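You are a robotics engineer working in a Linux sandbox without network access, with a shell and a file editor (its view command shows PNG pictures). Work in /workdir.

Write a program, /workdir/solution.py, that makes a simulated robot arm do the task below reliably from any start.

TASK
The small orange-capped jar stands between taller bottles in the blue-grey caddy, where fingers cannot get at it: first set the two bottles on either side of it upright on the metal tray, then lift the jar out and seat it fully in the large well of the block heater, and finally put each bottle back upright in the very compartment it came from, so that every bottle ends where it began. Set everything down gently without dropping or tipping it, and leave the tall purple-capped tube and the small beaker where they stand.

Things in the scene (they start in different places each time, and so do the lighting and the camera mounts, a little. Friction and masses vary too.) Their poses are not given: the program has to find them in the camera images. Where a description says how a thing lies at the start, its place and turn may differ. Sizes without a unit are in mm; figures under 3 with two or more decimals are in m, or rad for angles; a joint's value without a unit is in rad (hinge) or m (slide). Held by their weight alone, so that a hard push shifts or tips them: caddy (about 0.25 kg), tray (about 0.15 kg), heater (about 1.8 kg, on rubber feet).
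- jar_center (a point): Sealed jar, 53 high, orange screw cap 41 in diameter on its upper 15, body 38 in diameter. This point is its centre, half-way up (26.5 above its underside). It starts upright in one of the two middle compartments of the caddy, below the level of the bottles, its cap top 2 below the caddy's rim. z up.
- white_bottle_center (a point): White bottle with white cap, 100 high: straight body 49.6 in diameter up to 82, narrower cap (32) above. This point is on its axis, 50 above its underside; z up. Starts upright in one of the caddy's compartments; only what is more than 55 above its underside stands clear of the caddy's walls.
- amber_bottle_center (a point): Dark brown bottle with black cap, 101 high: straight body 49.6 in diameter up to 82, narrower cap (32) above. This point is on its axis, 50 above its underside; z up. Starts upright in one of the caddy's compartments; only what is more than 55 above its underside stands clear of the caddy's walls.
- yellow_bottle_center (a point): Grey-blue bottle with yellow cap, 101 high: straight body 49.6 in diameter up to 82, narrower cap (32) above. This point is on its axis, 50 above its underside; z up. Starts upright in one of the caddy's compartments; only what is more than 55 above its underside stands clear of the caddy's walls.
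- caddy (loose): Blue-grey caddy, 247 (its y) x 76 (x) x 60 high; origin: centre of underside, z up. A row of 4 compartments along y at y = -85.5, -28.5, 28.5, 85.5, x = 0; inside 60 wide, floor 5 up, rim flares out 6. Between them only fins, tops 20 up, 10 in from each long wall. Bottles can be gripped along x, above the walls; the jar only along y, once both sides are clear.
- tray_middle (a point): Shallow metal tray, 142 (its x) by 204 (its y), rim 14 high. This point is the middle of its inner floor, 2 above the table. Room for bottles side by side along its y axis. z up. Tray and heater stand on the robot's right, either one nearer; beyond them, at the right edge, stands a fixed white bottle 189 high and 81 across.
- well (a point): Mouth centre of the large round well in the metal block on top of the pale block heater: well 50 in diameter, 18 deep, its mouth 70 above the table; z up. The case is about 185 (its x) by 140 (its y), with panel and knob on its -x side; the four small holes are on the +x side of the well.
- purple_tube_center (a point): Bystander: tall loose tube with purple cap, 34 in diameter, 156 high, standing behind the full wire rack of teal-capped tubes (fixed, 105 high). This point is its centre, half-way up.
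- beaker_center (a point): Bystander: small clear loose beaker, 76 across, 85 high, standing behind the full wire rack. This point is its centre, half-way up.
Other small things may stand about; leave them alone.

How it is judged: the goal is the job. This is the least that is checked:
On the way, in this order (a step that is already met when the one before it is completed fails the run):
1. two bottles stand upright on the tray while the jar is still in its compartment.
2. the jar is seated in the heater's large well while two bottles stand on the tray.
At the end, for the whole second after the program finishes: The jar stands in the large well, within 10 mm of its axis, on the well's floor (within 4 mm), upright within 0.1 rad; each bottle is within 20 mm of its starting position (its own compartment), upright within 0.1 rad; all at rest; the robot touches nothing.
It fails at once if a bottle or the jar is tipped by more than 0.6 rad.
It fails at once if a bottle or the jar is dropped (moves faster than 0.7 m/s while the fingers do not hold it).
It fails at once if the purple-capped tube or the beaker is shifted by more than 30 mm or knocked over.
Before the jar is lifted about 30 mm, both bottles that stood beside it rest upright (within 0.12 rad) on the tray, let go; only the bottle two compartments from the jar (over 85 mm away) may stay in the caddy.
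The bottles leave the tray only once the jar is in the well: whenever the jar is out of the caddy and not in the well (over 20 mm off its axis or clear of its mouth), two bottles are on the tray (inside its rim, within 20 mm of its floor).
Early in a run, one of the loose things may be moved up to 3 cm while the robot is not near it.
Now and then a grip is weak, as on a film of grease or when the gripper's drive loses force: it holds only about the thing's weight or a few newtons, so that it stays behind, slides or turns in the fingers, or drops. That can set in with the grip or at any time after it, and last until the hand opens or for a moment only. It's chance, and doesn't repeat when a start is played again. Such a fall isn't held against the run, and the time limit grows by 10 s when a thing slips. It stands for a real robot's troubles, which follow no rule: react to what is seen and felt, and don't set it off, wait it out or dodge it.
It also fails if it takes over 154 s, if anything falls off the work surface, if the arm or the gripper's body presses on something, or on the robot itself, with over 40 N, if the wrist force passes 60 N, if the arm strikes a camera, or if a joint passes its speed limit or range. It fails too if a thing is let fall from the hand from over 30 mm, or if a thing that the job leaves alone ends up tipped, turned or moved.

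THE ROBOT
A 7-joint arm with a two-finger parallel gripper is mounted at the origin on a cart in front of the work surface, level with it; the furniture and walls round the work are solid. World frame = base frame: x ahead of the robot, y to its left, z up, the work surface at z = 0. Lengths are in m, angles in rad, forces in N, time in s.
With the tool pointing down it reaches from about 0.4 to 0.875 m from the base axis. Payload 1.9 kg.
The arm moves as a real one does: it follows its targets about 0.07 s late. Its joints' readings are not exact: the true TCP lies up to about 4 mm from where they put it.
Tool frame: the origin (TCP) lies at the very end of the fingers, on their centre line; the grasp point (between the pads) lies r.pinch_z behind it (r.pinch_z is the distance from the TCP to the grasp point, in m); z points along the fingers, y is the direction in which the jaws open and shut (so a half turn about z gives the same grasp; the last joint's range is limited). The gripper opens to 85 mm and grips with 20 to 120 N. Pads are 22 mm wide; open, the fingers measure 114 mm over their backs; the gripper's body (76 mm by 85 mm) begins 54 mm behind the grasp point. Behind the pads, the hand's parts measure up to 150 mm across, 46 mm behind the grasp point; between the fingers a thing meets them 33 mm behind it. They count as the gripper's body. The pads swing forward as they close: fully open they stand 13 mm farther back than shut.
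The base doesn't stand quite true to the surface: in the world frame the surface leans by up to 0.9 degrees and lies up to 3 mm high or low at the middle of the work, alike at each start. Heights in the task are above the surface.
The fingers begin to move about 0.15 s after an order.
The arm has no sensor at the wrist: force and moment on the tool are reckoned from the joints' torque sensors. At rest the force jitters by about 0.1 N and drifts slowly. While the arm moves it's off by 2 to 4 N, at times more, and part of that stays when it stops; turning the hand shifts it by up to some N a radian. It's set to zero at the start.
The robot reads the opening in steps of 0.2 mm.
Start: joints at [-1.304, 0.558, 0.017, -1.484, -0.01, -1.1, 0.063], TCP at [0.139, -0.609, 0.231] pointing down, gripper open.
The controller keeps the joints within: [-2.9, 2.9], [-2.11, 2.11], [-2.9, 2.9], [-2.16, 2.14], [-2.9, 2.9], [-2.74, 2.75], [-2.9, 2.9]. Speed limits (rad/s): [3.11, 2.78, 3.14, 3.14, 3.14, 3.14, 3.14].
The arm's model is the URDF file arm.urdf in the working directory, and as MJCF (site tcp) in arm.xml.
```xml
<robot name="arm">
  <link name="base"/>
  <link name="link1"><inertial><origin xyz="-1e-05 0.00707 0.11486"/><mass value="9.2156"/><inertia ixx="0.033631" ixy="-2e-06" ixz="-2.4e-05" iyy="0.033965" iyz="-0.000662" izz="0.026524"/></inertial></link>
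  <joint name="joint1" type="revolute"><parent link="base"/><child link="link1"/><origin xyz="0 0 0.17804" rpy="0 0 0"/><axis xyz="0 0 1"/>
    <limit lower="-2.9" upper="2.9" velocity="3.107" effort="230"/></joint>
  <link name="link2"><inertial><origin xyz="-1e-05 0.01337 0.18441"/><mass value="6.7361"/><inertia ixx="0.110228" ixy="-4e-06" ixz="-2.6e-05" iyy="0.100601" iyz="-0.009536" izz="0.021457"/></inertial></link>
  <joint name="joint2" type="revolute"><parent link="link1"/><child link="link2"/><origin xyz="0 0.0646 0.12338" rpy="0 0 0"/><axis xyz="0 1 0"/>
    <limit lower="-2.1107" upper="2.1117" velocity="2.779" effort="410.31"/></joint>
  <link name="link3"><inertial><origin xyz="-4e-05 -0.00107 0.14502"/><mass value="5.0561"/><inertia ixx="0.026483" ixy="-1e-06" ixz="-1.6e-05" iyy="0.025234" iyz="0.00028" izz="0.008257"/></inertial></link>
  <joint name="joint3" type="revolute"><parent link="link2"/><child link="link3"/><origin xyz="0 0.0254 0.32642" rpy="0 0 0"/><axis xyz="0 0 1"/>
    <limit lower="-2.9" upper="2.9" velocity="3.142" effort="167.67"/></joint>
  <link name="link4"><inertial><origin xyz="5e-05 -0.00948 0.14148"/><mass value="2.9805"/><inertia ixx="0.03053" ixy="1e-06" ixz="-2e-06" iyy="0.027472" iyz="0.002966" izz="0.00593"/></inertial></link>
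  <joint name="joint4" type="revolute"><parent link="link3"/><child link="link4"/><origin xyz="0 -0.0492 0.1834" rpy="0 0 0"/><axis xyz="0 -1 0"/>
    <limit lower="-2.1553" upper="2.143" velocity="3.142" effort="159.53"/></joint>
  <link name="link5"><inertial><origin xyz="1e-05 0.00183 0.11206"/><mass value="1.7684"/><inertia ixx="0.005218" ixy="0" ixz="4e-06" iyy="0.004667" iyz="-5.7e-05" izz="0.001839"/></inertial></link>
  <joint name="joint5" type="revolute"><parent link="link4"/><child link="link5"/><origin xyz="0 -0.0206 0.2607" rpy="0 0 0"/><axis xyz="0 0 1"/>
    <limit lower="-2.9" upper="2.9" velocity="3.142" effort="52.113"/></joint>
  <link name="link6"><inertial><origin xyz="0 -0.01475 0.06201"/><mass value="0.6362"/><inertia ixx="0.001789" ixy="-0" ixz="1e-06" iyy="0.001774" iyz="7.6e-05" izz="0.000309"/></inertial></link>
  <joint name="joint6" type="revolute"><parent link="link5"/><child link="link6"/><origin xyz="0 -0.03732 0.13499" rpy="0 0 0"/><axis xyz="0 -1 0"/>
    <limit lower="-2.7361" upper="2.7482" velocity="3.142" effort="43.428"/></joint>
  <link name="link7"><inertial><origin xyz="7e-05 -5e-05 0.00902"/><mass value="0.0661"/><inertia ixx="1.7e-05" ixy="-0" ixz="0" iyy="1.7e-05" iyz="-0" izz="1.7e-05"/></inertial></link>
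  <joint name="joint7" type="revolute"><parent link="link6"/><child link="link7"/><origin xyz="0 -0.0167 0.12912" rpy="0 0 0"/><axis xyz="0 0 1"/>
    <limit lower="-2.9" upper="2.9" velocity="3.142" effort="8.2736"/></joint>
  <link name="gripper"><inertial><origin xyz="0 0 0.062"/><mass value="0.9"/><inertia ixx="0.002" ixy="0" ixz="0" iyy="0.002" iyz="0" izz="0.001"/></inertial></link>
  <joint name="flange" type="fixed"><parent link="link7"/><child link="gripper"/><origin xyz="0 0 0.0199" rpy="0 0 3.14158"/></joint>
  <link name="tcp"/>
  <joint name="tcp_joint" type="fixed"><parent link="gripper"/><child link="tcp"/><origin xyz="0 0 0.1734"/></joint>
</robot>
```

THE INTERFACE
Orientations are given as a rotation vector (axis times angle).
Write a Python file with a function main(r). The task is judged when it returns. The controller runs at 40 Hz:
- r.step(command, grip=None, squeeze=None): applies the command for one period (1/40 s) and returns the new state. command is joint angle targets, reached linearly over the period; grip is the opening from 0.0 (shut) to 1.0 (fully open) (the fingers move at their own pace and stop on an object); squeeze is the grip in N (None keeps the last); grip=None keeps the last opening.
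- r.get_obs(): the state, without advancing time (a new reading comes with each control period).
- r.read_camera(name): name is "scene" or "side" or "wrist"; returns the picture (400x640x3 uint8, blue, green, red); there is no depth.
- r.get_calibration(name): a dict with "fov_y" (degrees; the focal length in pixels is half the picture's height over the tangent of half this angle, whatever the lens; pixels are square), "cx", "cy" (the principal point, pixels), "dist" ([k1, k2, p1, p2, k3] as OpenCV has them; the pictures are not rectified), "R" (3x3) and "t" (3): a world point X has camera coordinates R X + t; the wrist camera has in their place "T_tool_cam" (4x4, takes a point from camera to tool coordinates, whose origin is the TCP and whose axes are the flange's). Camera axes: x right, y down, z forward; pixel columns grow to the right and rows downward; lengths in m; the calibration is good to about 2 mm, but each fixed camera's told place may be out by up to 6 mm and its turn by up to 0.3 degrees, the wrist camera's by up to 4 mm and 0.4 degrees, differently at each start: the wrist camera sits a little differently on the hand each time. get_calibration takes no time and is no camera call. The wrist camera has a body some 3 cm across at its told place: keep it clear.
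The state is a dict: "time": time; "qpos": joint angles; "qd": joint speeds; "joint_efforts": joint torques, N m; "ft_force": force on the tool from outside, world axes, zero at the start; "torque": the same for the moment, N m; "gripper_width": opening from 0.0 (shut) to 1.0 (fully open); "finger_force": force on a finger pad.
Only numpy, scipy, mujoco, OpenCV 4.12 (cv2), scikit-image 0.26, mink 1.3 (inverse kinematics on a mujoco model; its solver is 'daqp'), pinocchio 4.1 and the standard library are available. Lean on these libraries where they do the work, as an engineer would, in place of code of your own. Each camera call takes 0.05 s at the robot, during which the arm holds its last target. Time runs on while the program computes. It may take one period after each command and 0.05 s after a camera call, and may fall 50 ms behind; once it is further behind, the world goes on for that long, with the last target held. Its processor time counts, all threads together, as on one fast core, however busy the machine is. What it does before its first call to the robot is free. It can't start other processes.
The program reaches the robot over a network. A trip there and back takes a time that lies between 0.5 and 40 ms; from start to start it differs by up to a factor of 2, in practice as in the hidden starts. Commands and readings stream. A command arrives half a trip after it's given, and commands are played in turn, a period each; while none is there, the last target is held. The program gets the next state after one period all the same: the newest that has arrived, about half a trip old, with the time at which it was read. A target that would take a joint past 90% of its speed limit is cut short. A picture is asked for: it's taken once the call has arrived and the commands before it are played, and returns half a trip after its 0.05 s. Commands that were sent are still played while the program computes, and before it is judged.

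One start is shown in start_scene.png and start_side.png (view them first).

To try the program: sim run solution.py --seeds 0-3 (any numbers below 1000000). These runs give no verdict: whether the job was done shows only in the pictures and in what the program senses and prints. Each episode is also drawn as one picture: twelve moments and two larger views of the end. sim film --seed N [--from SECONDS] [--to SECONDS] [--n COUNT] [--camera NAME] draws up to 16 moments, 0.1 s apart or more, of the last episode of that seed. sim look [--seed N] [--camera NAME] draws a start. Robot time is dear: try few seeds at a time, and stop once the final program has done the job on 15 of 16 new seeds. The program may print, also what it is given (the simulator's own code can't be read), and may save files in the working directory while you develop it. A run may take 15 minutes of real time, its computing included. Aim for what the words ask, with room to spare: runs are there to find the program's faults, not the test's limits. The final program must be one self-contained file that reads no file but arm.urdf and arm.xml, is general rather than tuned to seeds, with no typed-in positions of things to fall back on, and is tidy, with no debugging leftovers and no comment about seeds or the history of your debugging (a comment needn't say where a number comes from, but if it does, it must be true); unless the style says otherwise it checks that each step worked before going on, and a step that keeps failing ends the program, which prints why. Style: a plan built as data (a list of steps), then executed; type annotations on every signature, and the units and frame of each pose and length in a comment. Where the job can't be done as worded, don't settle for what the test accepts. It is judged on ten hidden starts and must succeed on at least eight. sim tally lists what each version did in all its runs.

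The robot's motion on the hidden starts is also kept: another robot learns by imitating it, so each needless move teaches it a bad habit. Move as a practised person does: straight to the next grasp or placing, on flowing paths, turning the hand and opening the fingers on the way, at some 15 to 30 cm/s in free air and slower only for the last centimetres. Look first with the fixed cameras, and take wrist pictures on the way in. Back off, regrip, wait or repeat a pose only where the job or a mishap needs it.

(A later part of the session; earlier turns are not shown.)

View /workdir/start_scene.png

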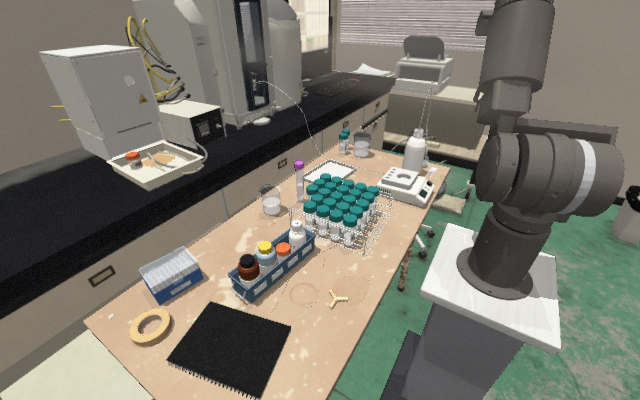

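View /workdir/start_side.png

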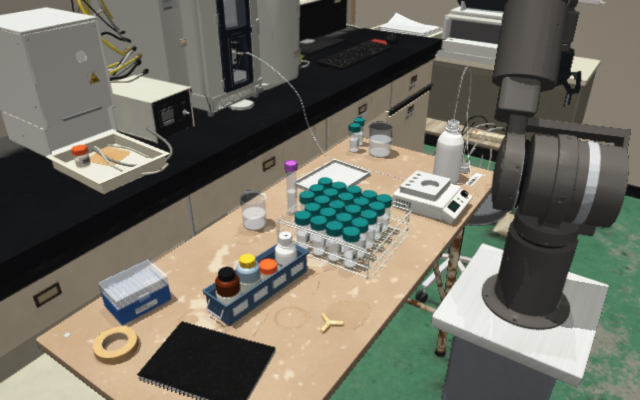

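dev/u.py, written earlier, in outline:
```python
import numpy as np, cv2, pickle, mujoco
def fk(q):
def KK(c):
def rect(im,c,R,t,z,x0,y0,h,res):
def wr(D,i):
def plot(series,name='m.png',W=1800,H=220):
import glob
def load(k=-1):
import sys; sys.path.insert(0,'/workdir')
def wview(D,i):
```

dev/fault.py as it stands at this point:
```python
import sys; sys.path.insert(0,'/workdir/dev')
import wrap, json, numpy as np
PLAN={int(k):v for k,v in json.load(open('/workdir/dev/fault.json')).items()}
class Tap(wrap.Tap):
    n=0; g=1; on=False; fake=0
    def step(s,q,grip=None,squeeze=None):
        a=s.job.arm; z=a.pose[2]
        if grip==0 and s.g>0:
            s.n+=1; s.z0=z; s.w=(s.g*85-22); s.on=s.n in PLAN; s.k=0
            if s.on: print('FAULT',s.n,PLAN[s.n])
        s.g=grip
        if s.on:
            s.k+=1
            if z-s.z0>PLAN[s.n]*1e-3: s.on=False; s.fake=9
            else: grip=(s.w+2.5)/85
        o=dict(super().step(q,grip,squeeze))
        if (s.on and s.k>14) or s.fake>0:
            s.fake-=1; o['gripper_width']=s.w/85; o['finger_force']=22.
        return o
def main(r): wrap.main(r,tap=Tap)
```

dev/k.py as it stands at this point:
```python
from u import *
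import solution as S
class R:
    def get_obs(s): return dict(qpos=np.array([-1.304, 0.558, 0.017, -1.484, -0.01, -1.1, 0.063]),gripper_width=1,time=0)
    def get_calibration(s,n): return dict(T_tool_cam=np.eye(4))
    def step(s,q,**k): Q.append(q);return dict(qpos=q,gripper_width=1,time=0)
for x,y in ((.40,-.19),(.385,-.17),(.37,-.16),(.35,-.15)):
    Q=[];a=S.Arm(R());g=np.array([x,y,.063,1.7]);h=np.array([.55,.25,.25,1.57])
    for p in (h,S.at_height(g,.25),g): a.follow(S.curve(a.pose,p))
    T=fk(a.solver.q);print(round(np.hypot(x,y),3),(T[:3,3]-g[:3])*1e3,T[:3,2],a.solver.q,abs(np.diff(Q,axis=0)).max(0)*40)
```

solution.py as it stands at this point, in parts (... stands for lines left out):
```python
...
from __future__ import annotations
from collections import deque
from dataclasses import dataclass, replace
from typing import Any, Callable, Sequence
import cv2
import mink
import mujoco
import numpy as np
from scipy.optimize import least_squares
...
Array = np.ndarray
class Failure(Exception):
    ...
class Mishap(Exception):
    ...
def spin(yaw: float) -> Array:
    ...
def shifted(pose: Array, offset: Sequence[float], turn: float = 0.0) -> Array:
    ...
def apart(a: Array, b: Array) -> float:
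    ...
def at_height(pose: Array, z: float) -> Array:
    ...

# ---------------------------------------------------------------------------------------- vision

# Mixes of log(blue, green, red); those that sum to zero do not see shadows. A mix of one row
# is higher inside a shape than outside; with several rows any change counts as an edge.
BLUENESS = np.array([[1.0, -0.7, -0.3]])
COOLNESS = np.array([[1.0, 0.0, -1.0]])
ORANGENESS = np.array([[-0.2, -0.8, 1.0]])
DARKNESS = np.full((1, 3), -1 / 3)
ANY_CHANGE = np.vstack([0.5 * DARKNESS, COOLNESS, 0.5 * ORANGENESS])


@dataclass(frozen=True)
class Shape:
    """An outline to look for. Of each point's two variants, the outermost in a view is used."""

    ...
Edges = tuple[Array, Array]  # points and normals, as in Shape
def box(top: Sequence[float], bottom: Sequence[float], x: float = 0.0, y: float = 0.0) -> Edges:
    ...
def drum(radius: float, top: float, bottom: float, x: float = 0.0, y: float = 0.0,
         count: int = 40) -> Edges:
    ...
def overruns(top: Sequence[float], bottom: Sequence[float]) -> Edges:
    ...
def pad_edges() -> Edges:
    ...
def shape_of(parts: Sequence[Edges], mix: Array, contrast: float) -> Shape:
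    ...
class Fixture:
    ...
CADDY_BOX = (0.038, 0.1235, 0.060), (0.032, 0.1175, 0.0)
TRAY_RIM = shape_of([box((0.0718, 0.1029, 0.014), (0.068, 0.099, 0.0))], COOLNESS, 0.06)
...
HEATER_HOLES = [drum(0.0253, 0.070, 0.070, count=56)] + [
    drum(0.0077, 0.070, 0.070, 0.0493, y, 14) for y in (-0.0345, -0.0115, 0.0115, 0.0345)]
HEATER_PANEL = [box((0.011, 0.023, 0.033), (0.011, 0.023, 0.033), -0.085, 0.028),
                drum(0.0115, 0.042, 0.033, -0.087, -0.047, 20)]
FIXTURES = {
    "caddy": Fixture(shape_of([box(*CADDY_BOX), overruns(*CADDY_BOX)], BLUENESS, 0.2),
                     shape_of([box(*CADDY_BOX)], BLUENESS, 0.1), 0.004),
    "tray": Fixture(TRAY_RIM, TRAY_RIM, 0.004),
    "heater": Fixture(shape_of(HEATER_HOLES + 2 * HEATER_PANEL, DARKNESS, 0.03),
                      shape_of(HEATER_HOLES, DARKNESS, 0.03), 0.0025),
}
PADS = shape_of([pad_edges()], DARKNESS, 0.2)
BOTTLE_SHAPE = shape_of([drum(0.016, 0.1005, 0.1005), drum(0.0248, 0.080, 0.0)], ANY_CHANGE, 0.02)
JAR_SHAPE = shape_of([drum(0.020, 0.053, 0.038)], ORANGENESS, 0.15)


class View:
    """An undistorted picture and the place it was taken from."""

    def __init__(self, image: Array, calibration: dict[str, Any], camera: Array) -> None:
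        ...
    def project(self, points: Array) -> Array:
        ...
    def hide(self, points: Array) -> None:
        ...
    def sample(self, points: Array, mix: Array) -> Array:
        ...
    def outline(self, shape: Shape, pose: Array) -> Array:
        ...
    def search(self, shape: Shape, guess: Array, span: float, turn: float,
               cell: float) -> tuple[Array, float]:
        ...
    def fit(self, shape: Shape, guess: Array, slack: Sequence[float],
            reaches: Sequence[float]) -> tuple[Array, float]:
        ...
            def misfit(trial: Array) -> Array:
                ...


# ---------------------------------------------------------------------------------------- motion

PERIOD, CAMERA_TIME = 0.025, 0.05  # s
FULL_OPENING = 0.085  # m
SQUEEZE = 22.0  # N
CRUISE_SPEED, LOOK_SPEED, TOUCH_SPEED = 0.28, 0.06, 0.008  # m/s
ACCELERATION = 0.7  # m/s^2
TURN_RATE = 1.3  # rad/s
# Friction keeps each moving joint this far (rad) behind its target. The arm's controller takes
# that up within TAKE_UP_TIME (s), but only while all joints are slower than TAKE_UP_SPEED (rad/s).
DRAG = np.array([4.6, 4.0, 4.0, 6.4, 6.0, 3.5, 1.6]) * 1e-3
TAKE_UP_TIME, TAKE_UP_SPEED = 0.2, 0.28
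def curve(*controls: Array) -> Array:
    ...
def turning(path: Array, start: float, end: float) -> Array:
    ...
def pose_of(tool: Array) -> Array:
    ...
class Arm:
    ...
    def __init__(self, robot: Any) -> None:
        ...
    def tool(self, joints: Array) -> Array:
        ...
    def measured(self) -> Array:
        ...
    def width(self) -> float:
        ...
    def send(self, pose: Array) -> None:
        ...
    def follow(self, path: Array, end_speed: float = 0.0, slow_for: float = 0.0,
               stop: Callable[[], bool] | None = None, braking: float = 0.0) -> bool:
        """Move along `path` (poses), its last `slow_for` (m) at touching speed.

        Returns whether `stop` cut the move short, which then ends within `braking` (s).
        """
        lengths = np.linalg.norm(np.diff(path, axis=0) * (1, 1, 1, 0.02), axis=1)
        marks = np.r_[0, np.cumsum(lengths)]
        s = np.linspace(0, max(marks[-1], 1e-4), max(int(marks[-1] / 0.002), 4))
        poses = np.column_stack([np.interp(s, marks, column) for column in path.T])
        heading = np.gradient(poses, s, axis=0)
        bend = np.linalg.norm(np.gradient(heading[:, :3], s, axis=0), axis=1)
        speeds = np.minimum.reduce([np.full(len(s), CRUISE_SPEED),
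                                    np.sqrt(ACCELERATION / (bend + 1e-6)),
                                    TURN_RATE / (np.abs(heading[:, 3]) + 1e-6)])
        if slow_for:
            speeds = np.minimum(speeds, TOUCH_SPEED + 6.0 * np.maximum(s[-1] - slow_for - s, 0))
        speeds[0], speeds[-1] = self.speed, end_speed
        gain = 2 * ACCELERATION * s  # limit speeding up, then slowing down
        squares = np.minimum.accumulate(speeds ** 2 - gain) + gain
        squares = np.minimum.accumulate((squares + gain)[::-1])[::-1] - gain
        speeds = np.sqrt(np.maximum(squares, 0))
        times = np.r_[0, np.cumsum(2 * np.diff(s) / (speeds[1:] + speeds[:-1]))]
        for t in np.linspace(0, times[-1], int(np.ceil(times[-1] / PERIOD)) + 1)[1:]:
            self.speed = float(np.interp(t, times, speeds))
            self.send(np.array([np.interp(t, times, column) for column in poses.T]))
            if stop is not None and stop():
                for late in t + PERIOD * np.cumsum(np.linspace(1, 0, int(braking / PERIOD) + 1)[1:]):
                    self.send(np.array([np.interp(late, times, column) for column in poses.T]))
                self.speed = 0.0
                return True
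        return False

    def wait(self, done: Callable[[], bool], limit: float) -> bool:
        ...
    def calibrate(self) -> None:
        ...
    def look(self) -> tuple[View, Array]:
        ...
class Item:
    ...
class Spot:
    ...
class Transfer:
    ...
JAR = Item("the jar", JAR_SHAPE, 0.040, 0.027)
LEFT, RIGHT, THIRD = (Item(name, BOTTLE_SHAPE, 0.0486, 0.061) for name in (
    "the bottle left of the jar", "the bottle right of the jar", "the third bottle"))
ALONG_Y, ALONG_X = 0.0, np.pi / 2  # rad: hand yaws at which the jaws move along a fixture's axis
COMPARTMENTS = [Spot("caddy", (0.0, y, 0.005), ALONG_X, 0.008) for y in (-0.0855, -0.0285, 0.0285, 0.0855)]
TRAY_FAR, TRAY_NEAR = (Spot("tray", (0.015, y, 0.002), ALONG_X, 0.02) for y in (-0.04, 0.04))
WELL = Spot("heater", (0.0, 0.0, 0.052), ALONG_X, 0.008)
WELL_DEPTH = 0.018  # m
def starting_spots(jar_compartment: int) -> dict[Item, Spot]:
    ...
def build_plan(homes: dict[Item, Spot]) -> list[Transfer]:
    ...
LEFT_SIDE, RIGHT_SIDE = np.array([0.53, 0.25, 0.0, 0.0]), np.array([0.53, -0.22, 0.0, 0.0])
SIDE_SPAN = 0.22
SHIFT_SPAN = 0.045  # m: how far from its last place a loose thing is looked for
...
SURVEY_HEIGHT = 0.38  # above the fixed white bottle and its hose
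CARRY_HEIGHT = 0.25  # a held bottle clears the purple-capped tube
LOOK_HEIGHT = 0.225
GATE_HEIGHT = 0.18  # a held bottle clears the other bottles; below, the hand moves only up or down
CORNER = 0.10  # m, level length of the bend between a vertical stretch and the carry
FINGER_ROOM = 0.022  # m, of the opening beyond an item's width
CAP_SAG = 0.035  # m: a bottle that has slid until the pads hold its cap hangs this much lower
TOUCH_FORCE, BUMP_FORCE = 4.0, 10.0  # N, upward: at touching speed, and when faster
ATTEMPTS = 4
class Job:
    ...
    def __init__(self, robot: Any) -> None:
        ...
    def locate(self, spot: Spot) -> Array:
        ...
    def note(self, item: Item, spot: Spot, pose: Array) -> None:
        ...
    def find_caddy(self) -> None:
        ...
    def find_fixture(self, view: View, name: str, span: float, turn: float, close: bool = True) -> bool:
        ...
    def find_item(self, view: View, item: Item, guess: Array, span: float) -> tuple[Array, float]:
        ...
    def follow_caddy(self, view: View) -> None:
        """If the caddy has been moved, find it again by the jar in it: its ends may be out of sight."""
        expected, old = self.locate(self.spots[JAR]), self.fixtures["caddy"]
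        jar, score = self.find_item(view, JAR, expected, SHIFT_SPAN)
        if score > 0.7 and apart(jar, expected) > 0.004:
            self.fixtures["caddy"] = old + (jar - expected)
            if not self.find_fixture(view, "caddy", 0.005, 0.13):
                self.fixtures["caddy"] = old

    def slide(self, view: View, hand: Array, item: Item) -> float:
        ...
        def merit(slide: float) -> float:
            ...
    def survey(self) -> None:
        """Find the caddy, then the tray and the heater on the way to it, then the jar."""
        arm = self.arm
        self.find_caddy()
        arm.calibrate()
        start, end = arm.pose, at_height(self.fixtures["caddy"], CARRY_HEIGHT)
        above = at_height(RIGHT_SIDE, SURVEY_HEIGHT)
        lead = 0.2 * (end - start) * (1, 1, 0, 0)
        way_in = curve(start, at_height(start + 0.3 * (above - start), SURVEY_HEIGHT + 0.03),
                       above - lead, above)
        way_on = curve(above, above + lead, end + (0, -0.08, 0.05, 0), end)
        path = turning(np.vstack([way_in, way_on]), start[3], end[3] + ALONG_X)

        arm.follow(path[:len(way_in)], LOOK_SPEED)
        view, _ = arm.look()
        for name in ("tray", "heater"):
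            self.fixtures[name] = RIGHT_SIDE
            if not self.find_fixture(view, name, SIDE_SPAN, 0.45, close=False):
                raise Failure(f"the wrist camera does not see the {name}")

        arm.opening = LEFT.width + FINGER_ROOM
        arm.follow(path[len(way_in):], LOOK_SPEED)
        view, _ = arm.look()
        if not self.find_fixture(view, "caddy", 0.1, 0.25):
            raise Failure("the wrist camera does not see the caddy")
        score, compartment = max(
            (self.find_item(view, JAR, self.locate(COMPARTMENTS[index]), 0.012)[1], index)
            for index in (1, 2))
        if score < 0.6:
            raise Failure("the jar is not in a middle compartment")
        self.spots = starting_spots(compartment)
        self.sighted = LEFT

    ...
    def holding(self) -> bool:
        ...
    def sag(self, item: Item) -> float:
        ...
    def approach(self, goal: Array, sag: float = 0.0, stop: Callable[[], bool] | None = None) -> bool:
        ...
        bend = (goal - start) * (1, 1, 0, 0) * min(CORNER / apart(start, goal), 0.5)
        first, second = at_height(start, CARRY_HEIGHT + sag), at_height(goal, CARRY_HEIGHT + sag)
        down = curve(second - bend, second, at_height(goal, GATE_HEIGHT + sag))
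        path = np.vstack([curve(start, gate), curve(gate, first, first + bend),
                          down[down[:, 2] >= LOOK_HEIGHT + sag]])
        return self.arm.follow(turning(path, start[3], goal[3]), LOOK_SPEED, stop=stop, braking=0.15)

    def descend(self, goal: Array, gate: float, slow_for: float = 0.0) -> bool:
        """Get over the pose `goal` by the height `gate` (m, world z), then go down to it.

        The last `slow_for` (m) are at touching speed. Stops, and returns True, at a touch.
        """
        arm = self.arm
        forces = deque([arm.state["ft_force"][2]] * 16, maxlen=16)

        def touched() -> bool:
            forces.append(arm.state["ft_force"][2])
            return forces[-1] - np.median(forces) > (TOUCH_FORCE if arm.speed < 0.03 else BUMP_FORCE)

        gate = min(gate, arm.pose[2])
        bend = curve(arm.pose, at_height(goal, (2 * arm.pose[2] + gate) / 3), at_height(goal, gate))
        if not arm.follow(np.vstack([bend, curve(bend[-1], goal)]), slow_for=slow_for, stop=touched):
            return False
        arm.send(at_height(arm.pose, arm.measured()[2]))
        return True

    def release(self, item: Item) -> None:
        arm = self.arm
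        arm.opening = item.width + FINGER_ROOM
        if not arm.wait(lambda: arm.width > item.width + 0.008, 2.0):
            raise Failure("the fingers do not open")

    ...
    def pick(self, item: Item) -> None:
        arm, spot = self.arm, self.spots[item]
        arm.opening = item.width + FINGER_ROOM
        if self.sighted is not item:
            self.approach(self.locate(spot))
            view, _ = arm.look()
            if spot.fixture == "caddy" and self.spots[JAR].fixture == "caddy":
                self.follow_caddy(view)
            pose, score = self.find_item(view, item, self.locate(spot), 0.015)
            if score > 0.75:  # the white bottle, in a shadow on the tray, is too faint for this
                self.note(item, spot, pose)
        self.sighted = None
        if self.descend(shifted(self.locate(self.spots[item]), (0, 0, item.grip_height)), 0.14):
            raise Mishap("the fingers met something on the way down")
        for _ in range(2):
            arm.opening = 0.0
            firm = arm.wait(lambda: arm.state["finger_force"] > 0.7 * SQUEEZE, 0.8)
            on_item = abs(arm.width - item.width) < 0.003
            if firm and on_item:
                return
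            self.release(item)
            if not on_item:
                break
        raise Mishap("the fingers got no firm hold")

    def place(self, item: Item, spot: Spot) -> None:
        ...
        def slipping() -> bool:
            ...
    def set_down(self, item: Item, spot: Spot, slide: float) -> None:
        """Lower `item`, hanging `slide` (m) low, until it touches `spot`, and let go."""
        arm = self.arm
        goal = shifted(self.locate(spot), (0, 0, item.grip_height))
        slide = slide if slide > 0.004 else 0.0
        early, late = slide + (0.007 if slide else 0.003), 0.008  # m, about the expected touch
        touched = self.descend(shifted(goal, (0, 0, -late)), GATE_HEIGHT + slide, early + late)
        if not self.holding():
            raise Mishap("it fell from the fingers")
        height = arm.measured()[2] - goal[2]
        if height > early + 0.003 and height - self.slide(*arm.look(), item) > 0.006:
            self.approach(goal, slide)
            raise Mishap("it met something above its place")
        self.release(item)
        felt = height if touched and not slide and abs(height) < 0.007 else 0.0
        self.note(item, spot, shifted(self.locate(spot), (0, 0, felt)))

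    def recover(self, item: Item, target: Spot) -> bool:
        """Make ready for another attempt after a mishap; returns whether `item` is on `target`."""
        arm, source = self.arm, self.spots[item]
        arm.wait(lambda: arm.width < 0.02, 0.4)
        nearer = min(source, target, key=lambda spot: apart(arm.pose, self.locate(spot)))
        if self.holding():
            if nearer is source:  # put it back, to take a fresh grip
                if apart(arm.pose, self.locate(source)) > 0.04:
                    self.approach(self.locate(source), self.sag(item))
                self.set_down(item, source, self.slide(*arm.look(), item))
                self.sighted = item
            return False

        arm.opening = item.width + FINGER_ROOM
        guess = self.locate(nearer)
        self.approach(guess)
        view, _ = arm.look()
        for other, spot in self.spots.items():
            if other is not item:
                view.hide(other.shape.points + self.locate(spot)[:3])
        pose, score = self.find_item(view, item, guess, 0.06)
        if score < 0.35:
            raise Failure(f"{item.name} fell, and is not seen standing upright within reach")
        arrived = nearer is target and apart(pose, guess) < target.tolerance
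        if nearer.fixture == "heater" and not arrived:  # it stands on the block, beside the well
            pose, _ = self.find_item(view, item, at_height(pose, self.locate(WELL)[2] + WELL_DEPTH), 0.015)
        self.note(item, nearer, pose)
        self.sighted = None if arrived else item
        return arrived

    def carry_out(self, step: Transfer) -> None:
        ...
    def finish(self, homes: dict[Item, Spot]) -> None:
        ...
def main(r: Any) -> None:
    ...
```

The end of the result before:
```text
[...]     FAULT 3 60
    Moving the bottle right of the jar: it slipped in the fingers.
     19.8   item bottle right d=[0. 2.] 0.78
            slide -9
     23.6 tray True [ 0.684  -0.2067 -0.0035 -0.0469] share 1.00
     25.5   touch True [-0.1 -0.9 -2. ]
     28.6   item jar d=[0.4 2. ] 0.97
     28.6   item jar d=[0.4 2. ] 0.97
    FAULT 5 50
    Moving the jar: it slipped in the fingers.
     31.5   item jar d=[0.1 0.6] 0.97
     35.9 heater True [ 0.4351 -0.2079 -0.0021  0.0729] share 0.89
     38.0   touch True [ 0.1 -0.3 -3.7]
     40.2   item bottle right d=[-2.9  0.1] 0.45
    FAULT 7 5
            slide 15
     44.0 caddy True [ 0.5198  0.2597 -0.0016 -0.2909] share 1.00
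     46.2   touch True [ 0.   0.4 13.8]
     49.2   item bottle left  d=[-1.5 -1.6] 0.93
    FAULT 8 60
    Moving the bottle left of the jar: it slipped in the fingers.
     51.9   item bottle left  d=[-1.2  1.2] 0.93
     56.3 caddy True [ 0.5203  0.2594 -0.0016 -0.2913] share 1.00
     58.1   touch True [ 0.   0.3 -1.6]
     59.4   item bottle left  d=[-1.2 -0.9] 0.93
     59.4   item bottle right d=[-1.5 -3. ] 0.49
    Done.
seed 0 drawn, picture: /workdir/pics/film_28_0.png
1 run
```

```bash
cd /workdir; python - <<'E'
s=open('solution.py').read()
s=s.replace("ORANGENESS = np.array([[-0.2, -0.8, 1.0]])","ORANGENESS = np.array([[0.2, -1.2, 1.0]])").replace("0.053, 0.038)], ORANGENESS, 0.15)","0.053, 0.038)], ORANGENESS, 0.3)").replace("0.5 * ORANGENESS","0.3 * ORANGENESS")
open('solution.py','w').write(s)
E
cat > dev/j.py <<'E'
from u import *
from solution import *
for f in sorted(glob.glob('logs/*'))[2:]:
    D=load(f[5:8]);v,T,a=wview(D,4);c=D['pics'][5][5]['caddy']
    print(f,[round(v.search(JAR_SHAPE,shifted(c,s.offset),.012,0,.001)[1],2) for s in COMPARTMENTS],[round(v.search(BOTTLE_SHAPE,shifted(c,s.offset),.012,0,.001)[1],2) for s in COMPARTMENTS])
E
python dev/j.py
python - <<'E'
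s=open('/workdir/dev/fault.py').read()
s=s.replace("        if s.on:\n","""        if s.n in DROP and grip==0 and not s.on:
            s.top=max(getattr(s,'top',0),z)
            if s.top>.2 and z<DROP[s.n]: s.cnt=getattr(s,'cnt',0)+1
            if getattr(s,'cnt',0):
                grip=(s.w+3)/85
                if s.cnt>6: DROP.pop(s.n); s.top=0; s.cnt=0; print('DROPPED')
        if s.on:
""")
s=s.replace("class Tap","DROP={3:.125}\nclass Tap")
s=s.replace("def main(r): wrap","""import solution as S
ff=S.Job.find_fixture; once=[1]
def bad(self,view,name,span,turn,close=True):
    o=ff(self,view,name,span,turn,close)
    if name=='heater' and close and once: once.pop(); self.fixtures[name]=self.fixtures[name]+[.012,0,0,0]; print('OFFSET')
    return o
S.Job.find_fixture=bad
def main(r): wrap""")
open('/workdir/dev/fault.py','w').write(s)
E
echo '{"1":8,"5":9}' > dev/fault.json; sim run dev/fault.py --seeds 2
```

```text
logs/002_80853.pkl [0.08, 0.83, 0.15, 0.2] [0.38, 0.23, 0.92, 0.97]
logs/003_76689.pkl [0.16, 0.07, 0.77, 0.08] [0.63, 0.83, 0.68, 0.71]
logs/004_15594.pkl [0.11, 0.11, 0.87, 0.19] [0.44, 0.9, 0.73, 0.97]
logs/005_07527.pkl [0.09, 0.11, 0.83, 0.19] [0.71, 0.64, 0.74, 0.96]
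logs/006_95199.pkl [0.25, 0.82, 0.13, 0.11] [0.68, 0.37, 0.74, 0.93]
logs/007_76689.pkl [0.15, 0.09, 0.76, 0.08] [0.66, 0.74, 0.68, 0.68]
logs/008_07527.pkl [0.09, 0.11, 0.83, 0.19] [0.71, 0.64, 0.75, 0.96]
logs/009_83507.pkl [0.1, 0.78, 0.19, 0.16] [0.54, 0.59, 0.95, 0.91]
logs/010_58976.pkl [0.13, 0.82, 0.14, 0.21] [0.77, 0.58, 0.73, 0.96]
logs/011_80853.pkl [0.08, 0.83, 0.14, 0.21] [0.4, 0.26, 0.91, 0.97]
seed 2: stopped at 22.05 s: the force at the wrist passed 60 N (22.05 s, 0.08 s of it while the program computed)
  peaks (forces smoothed over 0.04 s; joint_speed as a share of its limit): {'wrist_N': 60.42, 'joint_speed': 0.28}
  printed:
    log 012_95199
      2.8 tray True [ 0.6599 -0.2326  0.      0.1644] share 1.00
      2.8 heater True [ 0.3964 -0.1968  0.     -0.1596] share 0.94
      5.1 caddy True [ 0.4919  0.2615 -0.0021 -0.2501] share 0.97
      5.1   item jar d=[-0.2 -0.6] 0.82
      5.1   item jar d=[-3.  8.] 0.14
    FAULT 1 8
    Moving the bottle left of the jar: it slipped in the fingers.
      7.9   item bottle left  d=[1.5 2.9] 0.65
     12.4 tray True [ 0.6633 -0.2325 -0.0047  0.1664] share 0.98
     14.3   touch True [-0.3 -0.8 -2.2]
     17.4   item jar d=[-0.2 -0.2] 0.88
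     17.4   item bottle right d=[0.3 0.4] 0.96
     21.2 tray True [ 0.6627 -0.2315 -0.0047  0.1649] share 1.00
    DROPPED
seed 2 drawn, picture: /workdir/pics/film_29_2.png
1 run
```

```bash
cd /workdir; cat > dev/t.py <<'E'
from u import *
D=load(sys.argv[1])
for l in D['log']:
    o=l[2]
    if float(sys.argv[2])<o['time']<float(sys.argv[3]): print(round(o['time'],3),'cmd z %.1f z %.1f grip %.1f w %.1f ff %.1f'%(l[3][2]*1e3,fk(o['qpos'])[2,3]*1e3,l[1]*85,o['gripper_width']*85,o['finger_force']),o['ft_force'].round(1))
E
python dev/t.py 012 21.5 23; python dev/t.py 012 5.9 7.2
```

```text
21.508 cmd z 167.3 z 195.2 grip 0.0 w 48.6 ff 23.2 [-2.7  0.7 -0.4]
21.533 cmd z 160.3 z 188.4 grip 0.0 w 48.6 ff 23.2 [-1.9  0.8 -0.6]
21.558 cmd z 153.3 z 181.3 grip 0.0 w 48.6 ff 23.2 [-2.3 -0.1 -0.6]
21.583 cmd z 146.4 z 174.1 grip 0.0 w 48.6 ff 23.2 [-2.4  0.7 -1.6]
21.608 cmd z 139.4 z 166.9 grip 0.0 w 48.6 ff 23.2 [-3.   0.  -1.2]
21.633 cmd z 132.4 z 159.7 grip 0.0 w 48.6 ff 23.2 [-2.9  0.1 -0.5]
21.658 cmd z 125.5 z 152.6 grip 0.0 w 48.6 ff 23.2 [-2.6  1.6 -0.5]
21.683 cmd z 118.7 z 145.6 grip 51.6 w 48.6 ff 23.2 [-3.2  0.3 -1. ]
21.708 cmd z 112.4 z 138.6 grip 51.6 w 48.6 ff 23.2 [-3.3  0.9 -1.6]
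21.733 cmd z 106.5 z 131.7 grip 51.6 w 48.6 ff 23.2 [-3.2  1.9 -0.8]
21.758 cmd z 101.1 z 124.8 grip 51.6 w 48.6 ff 23.2 [-2.1  0.3 -2. ]
21.783 cmd z 96.1 z 118.1 grip 51.6 w 48.6 ff 23.2 [-1.8  0.5 -1.6]
21.808 cmd z 91.5 z 111.5 grip 51.6 w 48.6 ff 23.2 [-2.5  0.7 -1.5]
21.833 cmd z 87.4 z 105.4 grip 51.6 w 48.6 ff 23.2 [-2.5  0.  -2.7]
21.858 cmd z 83.7 z 99.6 grip 0.0 w 50.0 ff 0.0 [-2.2 -0.  -0.9]
21.883 cmd z 80.4 z 94.4 grip 0.0 w 51.3 ff 0.0 [-2.5 -0.6 -0.6]
21.908 cmd z 77.6 z 89.7 grip 0.0 w 51.6 ff 0.0 [-3.2  0.4 -0.5]
21.933 cmd z 75.2 z 85.5 grip 0.0 w 51.6 ff 0.0 [-2.5 -0.  -0.8]
21.958 cmd z 73.1 z 81.8 grip 0.0 w 51.6 ff 0.6 [ 1.7 -0.8 -2.8]
21.983 cmd z 71.3 z 78.5 grip 0.0 w 51.6 ff 0.0 [-3.5  0.8 -1.3]
22.008 cmd z 69.7 z 75.9 grip 0.0 w 51.6 ff 20.9 [-7.1  2.2 37.1]
5.917 cmd z 77.8 z 93.7 grip 70.6 w 70.6 ff 0.0 [-2.9  1.7 -0.6]
5.942 cmd z 74.6 z 88.4 grip 70.6 w 70.6 ff 0.0 [-1.5  2.2 -0.3]
5.967 cmd z 71.7 z 83.6 grip 70.6 w 70.6 ff 0.0 [-2.4  1.9 -0.3]
5.992 cmd z 69.4 z 79.3 grip 70.6 w 70.6 ff 0.0 [-2.6  1.6 -0.5]
6.017 cmd z 67.4 z 75.5 grip 70.6 w 70.6 ff 0.0 [-2.3  1.5 -1.4]
6.042 cmd z 65.9 z 72.2 grip 70.6 w 70.6 ff 0.0 [-2.5  2.1 -1.1]
6.067 cmd z 65.2 z 69.4 grip 70.6 w 70.6 ff 0.0 [-2.5  1.3 -0.5]
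6.092 cmd z 64.5 z 67.1 grip 70.6 w 70.6 ff 0.0 [-1.7  2.1 -0.8]
6.117 cmd z 63.9 z 65.3 grip 70.6 w 70.6 ff 0.0 [-2.4  1.4 -0.2]
6.142 cmd z 63.9 z 64.0 grip 51.1 w 70.6 ff 0.0 [-1.7  1.1 -0.6]
6.167 cmd z 63.9 z 63.2 grip 51.1 w 70.6 ff 0.0 [-2.   1.2 -0.3]
6.192 cmd z 63.9 z 62.8 grip 51.1 w 70.6 ff 0.0 [-2.1  1.2 -0.3]
6.217 cmd z 63.9 z 62.8 grip 51.1 w 70.6 ff 0.0 [-1.5  1.   0.1]
6.242 cmd z 63.9 z 62.8 grip 51.1 w 70.6 ff 0.0 [-1.1  1.   0.3]
6.267 cmd z 63.9 z 62.8 grip 51.1 w 70.6 ff 0.0 [-1.4  0.7 -0.4]
6.292 cmd z 63.9 z 62.8 grip 51.1 w 70.6 ff 0.0 [-1.   0.4 -0. ]
6.317 cmd z 63.9 z 62.8 grip 51.1 w 69.2 ff 0.0 [-0.8  0.4 -0.4]
6.342 cmd z 63.9 z 62.8 grip 51.1 w 66.0 ff 0.0 [-1.1  0.4 -0.5]
6.367 cmd z 63.9 z 62.8 grip 51.1 w 62.4 ff 0.0 [-1.3  0.4 -0.4]
6.392 cmd z 63.9 z 62.8 grip 51.1 w 59.0 ff 0.0 [-1.3  0.6 -0.5]
6.417 cmd z 63.9 z 62.8 grip 51.1 w 55.2 ff 0.0 [-1.4  0.8 -0.4]
6.442 cmd z 63.9 z 62.8 grip 51.1 w 52.1 ff 0.0 [-1.6  0.6 -0.3]
6.467 cmd z 63.9 z 62.8 grip 51.1 w 51.3 ff 0.0 [-1.8  0.7 -0.3]
6.492 cmd z 63.9 z 62.8 grip 51.1 w 51.1 ff 0.0 [-1.9  0.6 -0.3]
6.517 cmd z 64.5 z 62.8 grip 51.1 w 51.1 ff 0.0 [-2.1  0.5 -0.4]
6.542 cmd z 65.2 z 62.8 grip 51.1 w 51.1 ff 0.0 [-1.8  0.5 -0.3]
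6.567 cmd z 65.9 z 62.8 grip 51.1 w 51.1 ff 0.0 [-1.9  0.6 -0.6]
6.592 cmd z 67.4 z 63.0 grip 51.1 w 51.1 ff 0.0 [-2.3  0.8 -1.5]
6.617 cmd z 69.4 z 63.9 grip 51.1 w 51.1 ff 0.0 [-2.2  1.6 -1.4]
6.642 cmd z 71.7 z 65.2 grip 51.1 w 51.1 ff 0.0 [-2.1  2.4 -0.4]
6.667 cmd z 74.6 z 66.9 grip 0.0 w 51.1 ff 0.0 [-2.   1.2 -0.9]
6.692 cmd z 77.8 z 68.7 grip 0.0 w 51.1 ff 0.0 [-1.7  0.8 -1.3]
6.717 cmd z 81.5 z 70.7 grip 0.0 w 51.1 ff 0.0 [-1.9  1.8 -2.1]
6.742 cmd z 85.7 z 73.2 grip 0.0 w 51.1 ff 0.0 [-1.2  1.8 -0.5]
6.767 cmd z 90.3 z 75.9 grip 0.0 w 51.1 ff 0.0 [-1.3  1.4 -1.5]
6.792 cmd z 95.3 z 79.1 grip 0.0 w 51.1 ff 0.0 [-2.1  1.4 -1.6]
6.817 cmd z 100.7 z 82.8 grip 0.0 w 51.1 ff 0.0 [-2.4  1.9 -0.5]
6.842 cmd z 106.6 z 86.9 grip 0.0 w 49.7 ff 0.0 [-1.7  1.4 -1.5]
6.867 cmd z 113.0 z 91.5 grip 0.0 w 46.4 ff 0.0 [-2.1  2.1 -0.9]
6.892 cmd z 119.7 z 96.5 grip 0.0 w 42.8 ff 0.0 [-2.1  1.  -1.1]
6.917 cmd z 125.3 z 101.9 grip 0.0 w 39.2 ff 0.0 [-2.   1.4 -1. ]
6.942 cmd z 129.5 z 107.8 grip 0.0 w 35.4 ff 0.0 [-2.5  2.  -1.2]
6.967 cmd z 132.3 z 114.1 grip 0.0 w 31.8 ff 0.0 [-1.9  0.9 -0.8]
6.992 cmd z 133.7 z 120.7 grip 0.0 w 28.0 ff 0.0 [-2.4  1.4  0.3]
7.017 cmd z 133.7 z 127.0 grip 0.0 w 24.2 ff 0.0 [-2.5  0.9  0.5]
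7.042 cmd z 133.7 z 132.4 grip 0.0 w 20.4 ff 0.0 [-2.   2.2  1.3]
7.067 cmd z 133.7 z 136.6 grip 0.0 w 16.7 ff 0.0 [-2.8  1.   1. ]
7.092 cmd z 134.4 z 139.2 grip 70.6 w 13.1 ff 0.0 [-2.3  1.2  2.5]
7.117 cmd z 135.0 z 140.3 grip 70.6 w 9.3 ff 0.0 [-2.3  1.9  1.8]
7.142 cmd z 135.7 z 140.3 grip 70.6 w 5.5 ff 0.0 [-1.9  2.5  0.3]
7.167 cmd z 137.3 z 140.1 grip 70.6 w 1.7 ff 0.0 [-2.6  1.6 -0. ]
7.192 cmd z 139.2 z 139.9 grip 70.6 w 0.3 ff 0.0 [-2.9  2.1  0.9]
```

```bash
cd /workdir; python - <<'E'
s=open('solution.py').read()
s=s.replace("0.053, 0.038)], ORANGENESS, 0.3)","0.053, 0.038)], ORANGENESS, 0.2)").replace("if score > 0.7 and apart","if score > 0.6 and apart").replace("if score < 0.6:\n            raise Failure(\"the jar is not","if score < 0.5:\n            raise Failure(\"the jar is not")
s=s.replace("CRUISE_SPEED, LOOK_SPEED, TOUCH_SPEED = 0.28, 0.06, 0.008","CRUISE_SPEED, LOWERING_SPEED, LOOK_SPEED, TOUCH_SPEED = 0.28, 0.18, 0.06, 0.008")
s=s.replace('''            speeds = np.minimum(speeds, TOUCH_SPEED + 6.0 * np.maximum(s[-1] - slow_for - s, 0))''','''            easing = np.clip(TOUCH_SPEED + 5.0 * (s[-1] - slow_for - s), TOUCH_SPEED, LOWERING_SPEED)
            speeds = np.minimum(speeds, easing)''')
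s=s.replace('''"""Move along `path` (poses), its last `slow_for` (m) at touching speed.
''','''"""Move along `path` (poses); if `slow_for` (m) is given, ease to touching speed for that much.
''')
s=s.replace('''Stops, and returns True, at a touch.
        """
        arm = self.arm
''','''Stops, and returns True, at a touch, or when a
        held item leaves the pads, so as not to come down on it.
        """
        arm = self.arm
        least_width = arm.width - 0.002 if self.holding() else -1.0
''')
s=s.replace('''            return forces[-1] - np.median(forces) > (TOUCH_FORCE if arm.speed < 0.03 else BUMP_FORCE)''','''            limit = TOUCH_FORCE if arm.speed < 0.03 else BUMP_FORCE
            return forces[-1] - np.median(forces) > limit or arm.width < least_width''')
s=s.replace('''        touched = self.descend(shifted(goal, (0, 0, -late)), GATE_HEIGHT + slide, early + late)
        if not self.holding():
            raise Mishap("it fell from the fingers")
''','''        width = arm.width
        touched = self.descend(shifted(goal, (0, 0, -late)), GATE_HEIGHT + slide, early + late)
        if arm.width < width - 0.002:
            raise Mishap("it slipped in the fingers on the way down")
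''')
open('solution.py','w').write(s)
s=open('dev/fault.py').read()
s=s.replace("grip=(s.w+3)/85\n                if s.cnt>6","grip=(s.w+1.5)/85\n                if s.cnt>4").replace("DROP={3:.125}","DROP={3:.115}")
open('dev/fault.py','w').write(s)
E
echo '{"1":6,"5":7}' > dev/fault.json; sim run dev/fault.py --seeds 2
```

```text
seed 2: ran (54.08 s, 0.07 s of it while the program computed)
  peaks (forces smoothed over 0.04 s; joint_speed as a share of its limit): {'wrist_N': 50.85, 'joint_speed': 0.58}
  printed:
    log 013_95199
      2.8 tray True [ 0.6599 -0.2326  0.      0.1644] share 1.00
      2.8 heater True [ 0.3964 -0.1968  0.     -0.1596] share 0.94
      5.1 caddy True [ 0.4919  0.2615 -0.0022 -0.25  ] share 0.95
      5.1   item jar d=[-0.2 -0.7] 0.90
      5.1   item jar d=[-3.  8.] 0.20
    FAULT 1 6
            slide 21
      9.6 tray True [ 0.6631 -0.2319 -0.0045  0.1652] share 0.98
     12.2   touch True [-0.2 -0.7 18.4]
     15.3   item jar d=[-0.4  0.1] 0.94
     15.3   item bottle right d=[0.  0.9] 0.97
     19.0 tray True [ 0.6627 -0.2316 -0.0045  0.1645] share 1.00
     21.1   touch True [-0.2 -0.9 -1.4]
     24.3   item jar d=[-1.5  0.2] 0.92
     24.3   item jar d=[-1.5  0.2] 0.92
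    OFFSET
     28.6 heater True [ 0.4053 -0.1951 -0.0066 -0.152 ] share 0.96
    DROPPED
     29.6   touch True [-0.7 -0.8 14.4]
    Moving the jar: it met something above its place.
     31.1 heater True [ 0.393  -0.1953 -0.0066 -0.1548] share 0.97
     33.1   touch True [ 0.2 -0.1 -1. ]
     35.3   item bottle right d=[-0.1 -1.1] 0.95
            slide -6
     39.1 caddy True [ 0.4919  0.2613 -0.0022 -0.2504] share 1.00
     41.2   touch True [ 0.3 -0.5 -1.8]
     44.3   item bottle left  d=[1.3 1.6] 0.53
    FAULT 5 7
            slide 24
     48.8 caddy True [ 0.4919  0.2619 -0.0022 -0.25  ] share 0.98
     51.5   touch True [ 0.2  0.3 20.5]
     52.8   item bottle left  d=[2.8 3. ] 0.74
     52.8   item bottle right d=[ 1.  -3.2] 0.64
    Done.
seed 2 drawn, picture: /workdir/pics/film_30_2.png
1 run
```

```bash
cd /workdir; sed -i 's/DROP={3:.115}/DROP={1:.125,4:.13}/; s/once=\[1\]/once=[]/' dev/fault.py; echo '{"2":8,"5":9,"6":10}' > dev/fault.json; sim run dev/fault.py --seeds 6
```

```text
seed 6: stopped at 10.70 s: the force at the wrist passed 60 N (10.7 s, 0.09 s of it while the program computed)
  peaks (forces smoothed over 0.04 s; joint_speed as a share of its limit): {'wrist_N': 60.6, 'joint_speed': 0.23}
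  printed:
    log 014_58976
      2.8 tray True [ 0.4001 -0.2469  0.      0.012 ] share 1.00
      2.8 heater True [ 0.6576 -0.187   0.     -0.0304] share 1.00
      5.1 caddy True [ 0.4937  0.2736 -0.0004  0.2509] share 0.91
      5.1   item jar d=[ 0.2 -0.3] 0.90
      5.1   item jar d=[-5.  5.] 0.20
      9.6 tray True [ 0.382  -0.2575 -0.0024  0.016 ] share 1.00
    DROPPED
     10.7   touch True [-1.4 -1.3 20.7]
    Moving the bottle left of the jar: it slipped in the fingers on the way down.
seed 6 drawn, picture: /workdir/pics/film_31_6.png
1 run
```

```bash
cd /workdir; python dev/t.py 014 10.2 11; sim film --seed 6 --from 10.3 --to 10.7 --n 5 --camera wrist
```

```text
10.225 cmd z 139.8 z 157.8 grip 0.0 w 48.6 ff 23.0 [-4.7 -6.3 -0.8]
10.25 cmd z 135.3 z 153.3 grip 0.0 w 48.6 ff 23.0 [-3.7 -6.9 -0.8]
10.275 cmd z 130.8 z 148.8 grip 0.0 w 48.6 ff 23.0 [-3.4 -6.3  0.4]
10.3 cmd z 126.3 z 144.3 grip 0.0 w 48.6 ff 23.0 [-3.8 -6.4  0. ]
10.325 cmd z 121.8 z 139.8 grip 50.1 w 48.6 ff 23.0 [-4.8 -6.6 -1. ]
10.35 cmd z 117.3 z 135.3 grip 50.1 w 48.6 ff 23.0 [-4.8 -6.5  0.2]
10.375 cmd z 112.8 z 130.9 grip 50.1 w 48.6 ff 23.0 [-4.4 -6.9 -0.5]
10.4 cmd z 108.3 z 126.4 grip 50.1 w 48.6 ff 23.0 [-5.2 -6.5 -0. ]
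10.425 cmd z 103.8 z 121.9 grip 50.1 w 48.6 ff 23.0 [-3.9 -6.1  0.4]
10.45 cmd z 99.3 z 117.4 grip 0.0 w 48.6 ff 23.0 [-4.3 -6.1 -0.7]
10.475 cmd z 95.0 z 112.9 grip 0.0 w 48.6 ff 23.0 [-3.3 -5.5  0.3]
10.5 cmd z 91.1 z 108.5 grip 0.0 w 49.5 ff 0.0 [-4.7 -5.9  0.5]
10.525 cmd z 87.7 z 104.0 grip 0.0 w 50.0 ff 0.0 [-4.2 -6.4  0.5]
10.55 cmd z 84.7 z 99.6 grip 0.0 w 50.0 ff 0.0 [-4.3 -6.4  0.7]
10.575 cmd z 82.1 z 95.2 grip 0.0 w 50.2 ff 0.0 [-3.9 -6.3  0.2]
10.6 cmd z 79.7 z 91.2 grip 0.0 w 50.2 ff 0.0 [-4.2 -6.2 -0.3]
10.625 cmd z 77.6 z 87.5 grip 0.0 w 48.8 ff 0.0 [-3.9 -6.3  0.5]
10.65 cmd z 75.8 z 84.1 grip 0.0 w 45.4 ff 0.0 [-3.9 -7.3 -0.1]
10.675 cmd z 84.1 z 81.3 grip 0.0 w 41.8 ff 10.0 [-8.7 -4.5 18.6]
picture: /workdir/pics/part_1_6.png
```

```bash
cd /workdir; python - <<'E'
s=open('solution.py').read()
a=s.index("    def descend(");b=s.index("    def release(")
s=s[:a]+'''    def descend(self, goal: Array, gate: float, slow_for: float = 0.0,
                stop: Callable[[], bool] = lambda: False) -> bool:
        """Get over the pose `goal` by the height `gate` (m, world z), then go down to it.

        The last `slow_for` (m) are at touching speed. Halts, and returns True, at a touch or on `stop`.
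        """
        arm = self.arm
        forces = deque([arm.state["ft_force"][2]] * 16, maxlen=16)

        def halt() -> bool:
            forces.append(arm.state["ft_force"][2])
            limit = TOUCH_FORCE if arm.speed < 0.03 else BUMP_FORCE
            return forces[-1] - np.median(forces) > limit or stop()

        gate = min(gate, arm.pose[2])
        bend = curve(arm.pose, at_height(goal, (2 * arm.pose[2] + gate) / 3), at_height(goal, gate))
        if not arm.follow(np.vstack([bend, curve(bend[-1], goal)]), slow_for=slow_for, stop=halt):
            return False
        arm.send(at_height(arm.pose, arm.measured()[2]))
        return True

'''+s[b:]
a=s.index("        width = arm.width\n        touched");b=s.index("        height = arm.measured()")
s=s[:a]+'''        width, squeeze = arm.width, arm.state["finger_force"]
        slipped = False

        def slipping() -> bool:
            """Whether it may be falling: the hand must not come down on top of it."""
            nonlocal slipped
            slipped = arm.width < width - 0.002 or arm.state["finger_force"] < 0.5 * squeeze
            return slipped

        touched = self.descend(shifted(goal, (0, 0, -late)), GATE_HEIGHT + slide, early + late, slipping)
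        if slipped:
            raise Mishap("it slipped in the fingers on the way down")
'''+s[b:]
s=s.replace("return forces[-1] - np.median(forces) > limit or stop()","return stop() or forces[-1] - np.median(forces) > limit")
a=s.index("        if self.holding():\n            if nearer is source");b=s.index("        arm.opening = item.width + FINGER_ROOM\n        guess")
s=s[:a]+'''        if self.holding():
            if nearer is target and arm.pose[2] > GATE_HEIGHT:
                return False  # carry on, with a look on the way in
            if apart(arm.pose, self.locate(nearer)) > 0.04:
                self.approach(self.locate(nearer), self.sag(item))
            self.set_down(item, nearer, self.slide(*arm.look(), item))
            self.sighted = None if nearer is target else item
            return nearer is target

'''+s[b:]
open('solution.py','w').write(s)
E
sim run dev/fault.py --seeds 6
```

```text
seed 6: ran (32.82 s, 0.07 s of it while the program computed)
  peaks (forces smoothed over 0.04 s; joint_speed as a share of its limit): {'wrist_N': 21.15, 'joint_speed': 0.53}
  printed:
    log 015_58976
      2.8 tray True [ 0.4001 -0.2469  0.      0.012 ] share 1.00
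      2.8 heater True [ 0.6576 -0.187   0.     -0.0304] share 1.00
      5.1 caddy True [ 0.4936  0.2738 -0.0002  0.2508] share 0.90
      5.1   item jar d=[ 0.2 -0.5] 0.90
      5.1   item jar d=[-5.  5.] 0.20
      9.6 tray True [ 0.382  -0.2574 -0.0024  0.0158] share 1.00
    DROPPED
     10.5   touch True [-1.1 -1.6 43.4]
    Moving the bottle left of the jar: it slipped in the fingers on the way down.
     11.7   item bottle left  d=[5.8 5.8] 0.67
     13.9   item jar d=[-0.7 -1. ] 0.92
     13.9   item bottle right d=[-0.7 -0.1] 0.94
    FAULT 2 8
    Moving the bottle right of the jar: it slipped in the fingers.
     16.6   item bottle right d=[-0.7  0.9] 0.94
     20.5 tray True [ 0.382  -0.2569 -0.0024  0.0166] share 1.00
     22.4   touch True [-0.1 -0.6 -0.1]
     25.4   item jar d=[-1.2  0.7] 0.93
     25.4   item jar d=[-1.2  0.7] 0.93
     29.5 heater True [ 0.6613 -0.1865 -0.0056 -0.0166] share 0.90
    DROPPED
     30.4   touch True [ 1.2 -1.2 37.7]
    Moving the jar: it slipped in the fingers on the way down.
     31.5   item jar d=[30.  -0.5] 0.34
    Stopped: the jar fell, and is not seen standing upright within reach.
seed 6 drawn, picture: /workdir/pics/film_32_6.png
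1 run
```

View /workdir/pics/film_32_6.png

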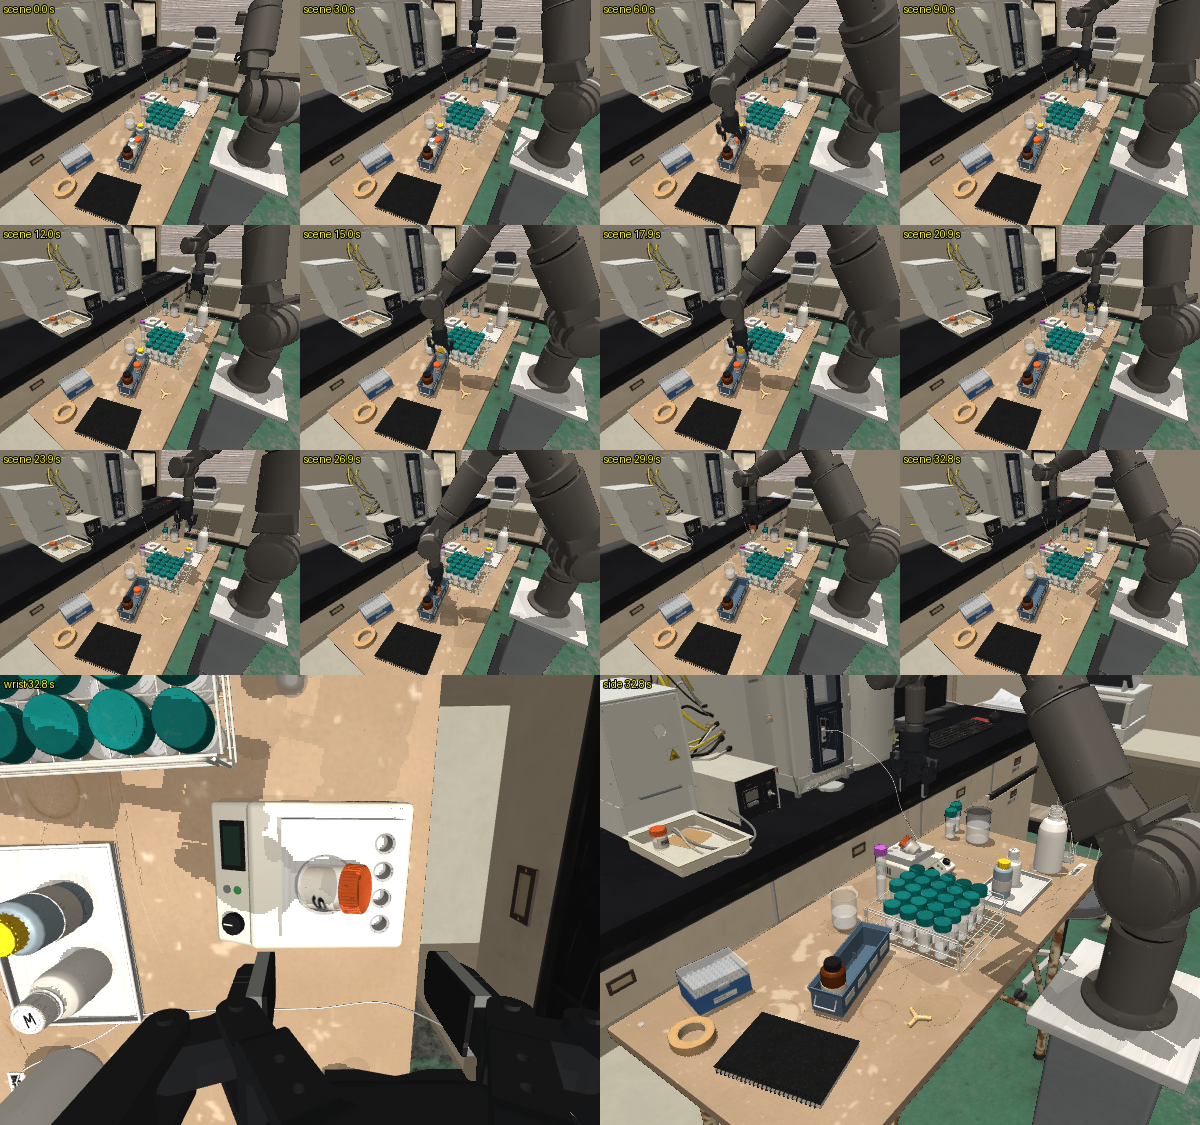

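```bash
cd /workdir; cat > dev/j.py <<'E'
from u import *
from solution import *
for f in sorted(glob.glob('logs/*'))[2:]:
    D=load(f[5:8]);R=[];seen=0
    for i in range(5,len(D['pics'])):
        v,T,a=wview(D,i);fx=D['pics'][i][5]
        if a['finger_force']>3 or T[2,3]<.2 or a['time']<29: continue
        n,fa=(shifted(fx['tray'],s.offset) for s in (TRAY_NEAR,TRAY_FAR))
        for nm,me,ot in (('near',n,fa),('far',fa,n)):
            if np.linalg.norm(T[:2,3]-me[:2])<.03:
                w,_,_=wview(D,i);w.hide(BOTTLE_SHAPE.points+ot[:3]);p,s=w.search(BOTTLE_SHAPE,me,.06,0,.001);R.append(f'{nm} {((p-me)[:2]*1e3).round()} {s:.2f}')
                if nm=='far': v.hide(BOTTLE_SHAPE.points+me[:3]);p,s=v.search(BOTTLE_SHAPE,ot,.06,0,.001);R.append(f'ABSENT {s:.2f}')
    print(f,R)
E
python dev/j.py
```

```text
logs/002_80853.pkl []
logs/003_76689.pkl ['near [22. 38.] 0.22']
logs/004_15594.pkl ['near [-13.   1.] 0.92', 'far [-12.   0.] 0.92', 'ABSENT 0.27']
logs/005_07527.pkl []
logs/006_95199.pkl ['far [-14.   0.] 0.57', 'ABSENT 0.29']
logs/007_76689.pkl ['near [0. 0.] 0.88', 'far [-1.  3.] 0.48', 'ABSENT 0.32']
logs/008_07527.pkl ['near [-2.  2.] 0.62', 'far [-1.  1.] 0.90', 'ABSENT 0.32']
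logs/009_83507.pkl ['near [-2.  1.] 0.61', 'far [0. 0.] 0.94', 'ABSENT 0.31']
logs/010_58976.pkl ['near [0. 0.] 0.95', 'far [1. 1.] 0.53', 'ABSENT 0.30']
logs/011_80853.pkl ['near [-3.  0.] 0.43', 'far [-2. -1.] 0.93', 'ABSENT 0.29', 'far [-3. -1.] 0.93', 'ABSENT 0.31']
logs/012_95199.pkl []
logs/013_95199.pkl ['near [0. 0.] 0.93', 'far [1. 1.] 0.53', 'ABSENT 0.31']
logs/014_58976.pkl []
logs/015_58976.pkl []
```

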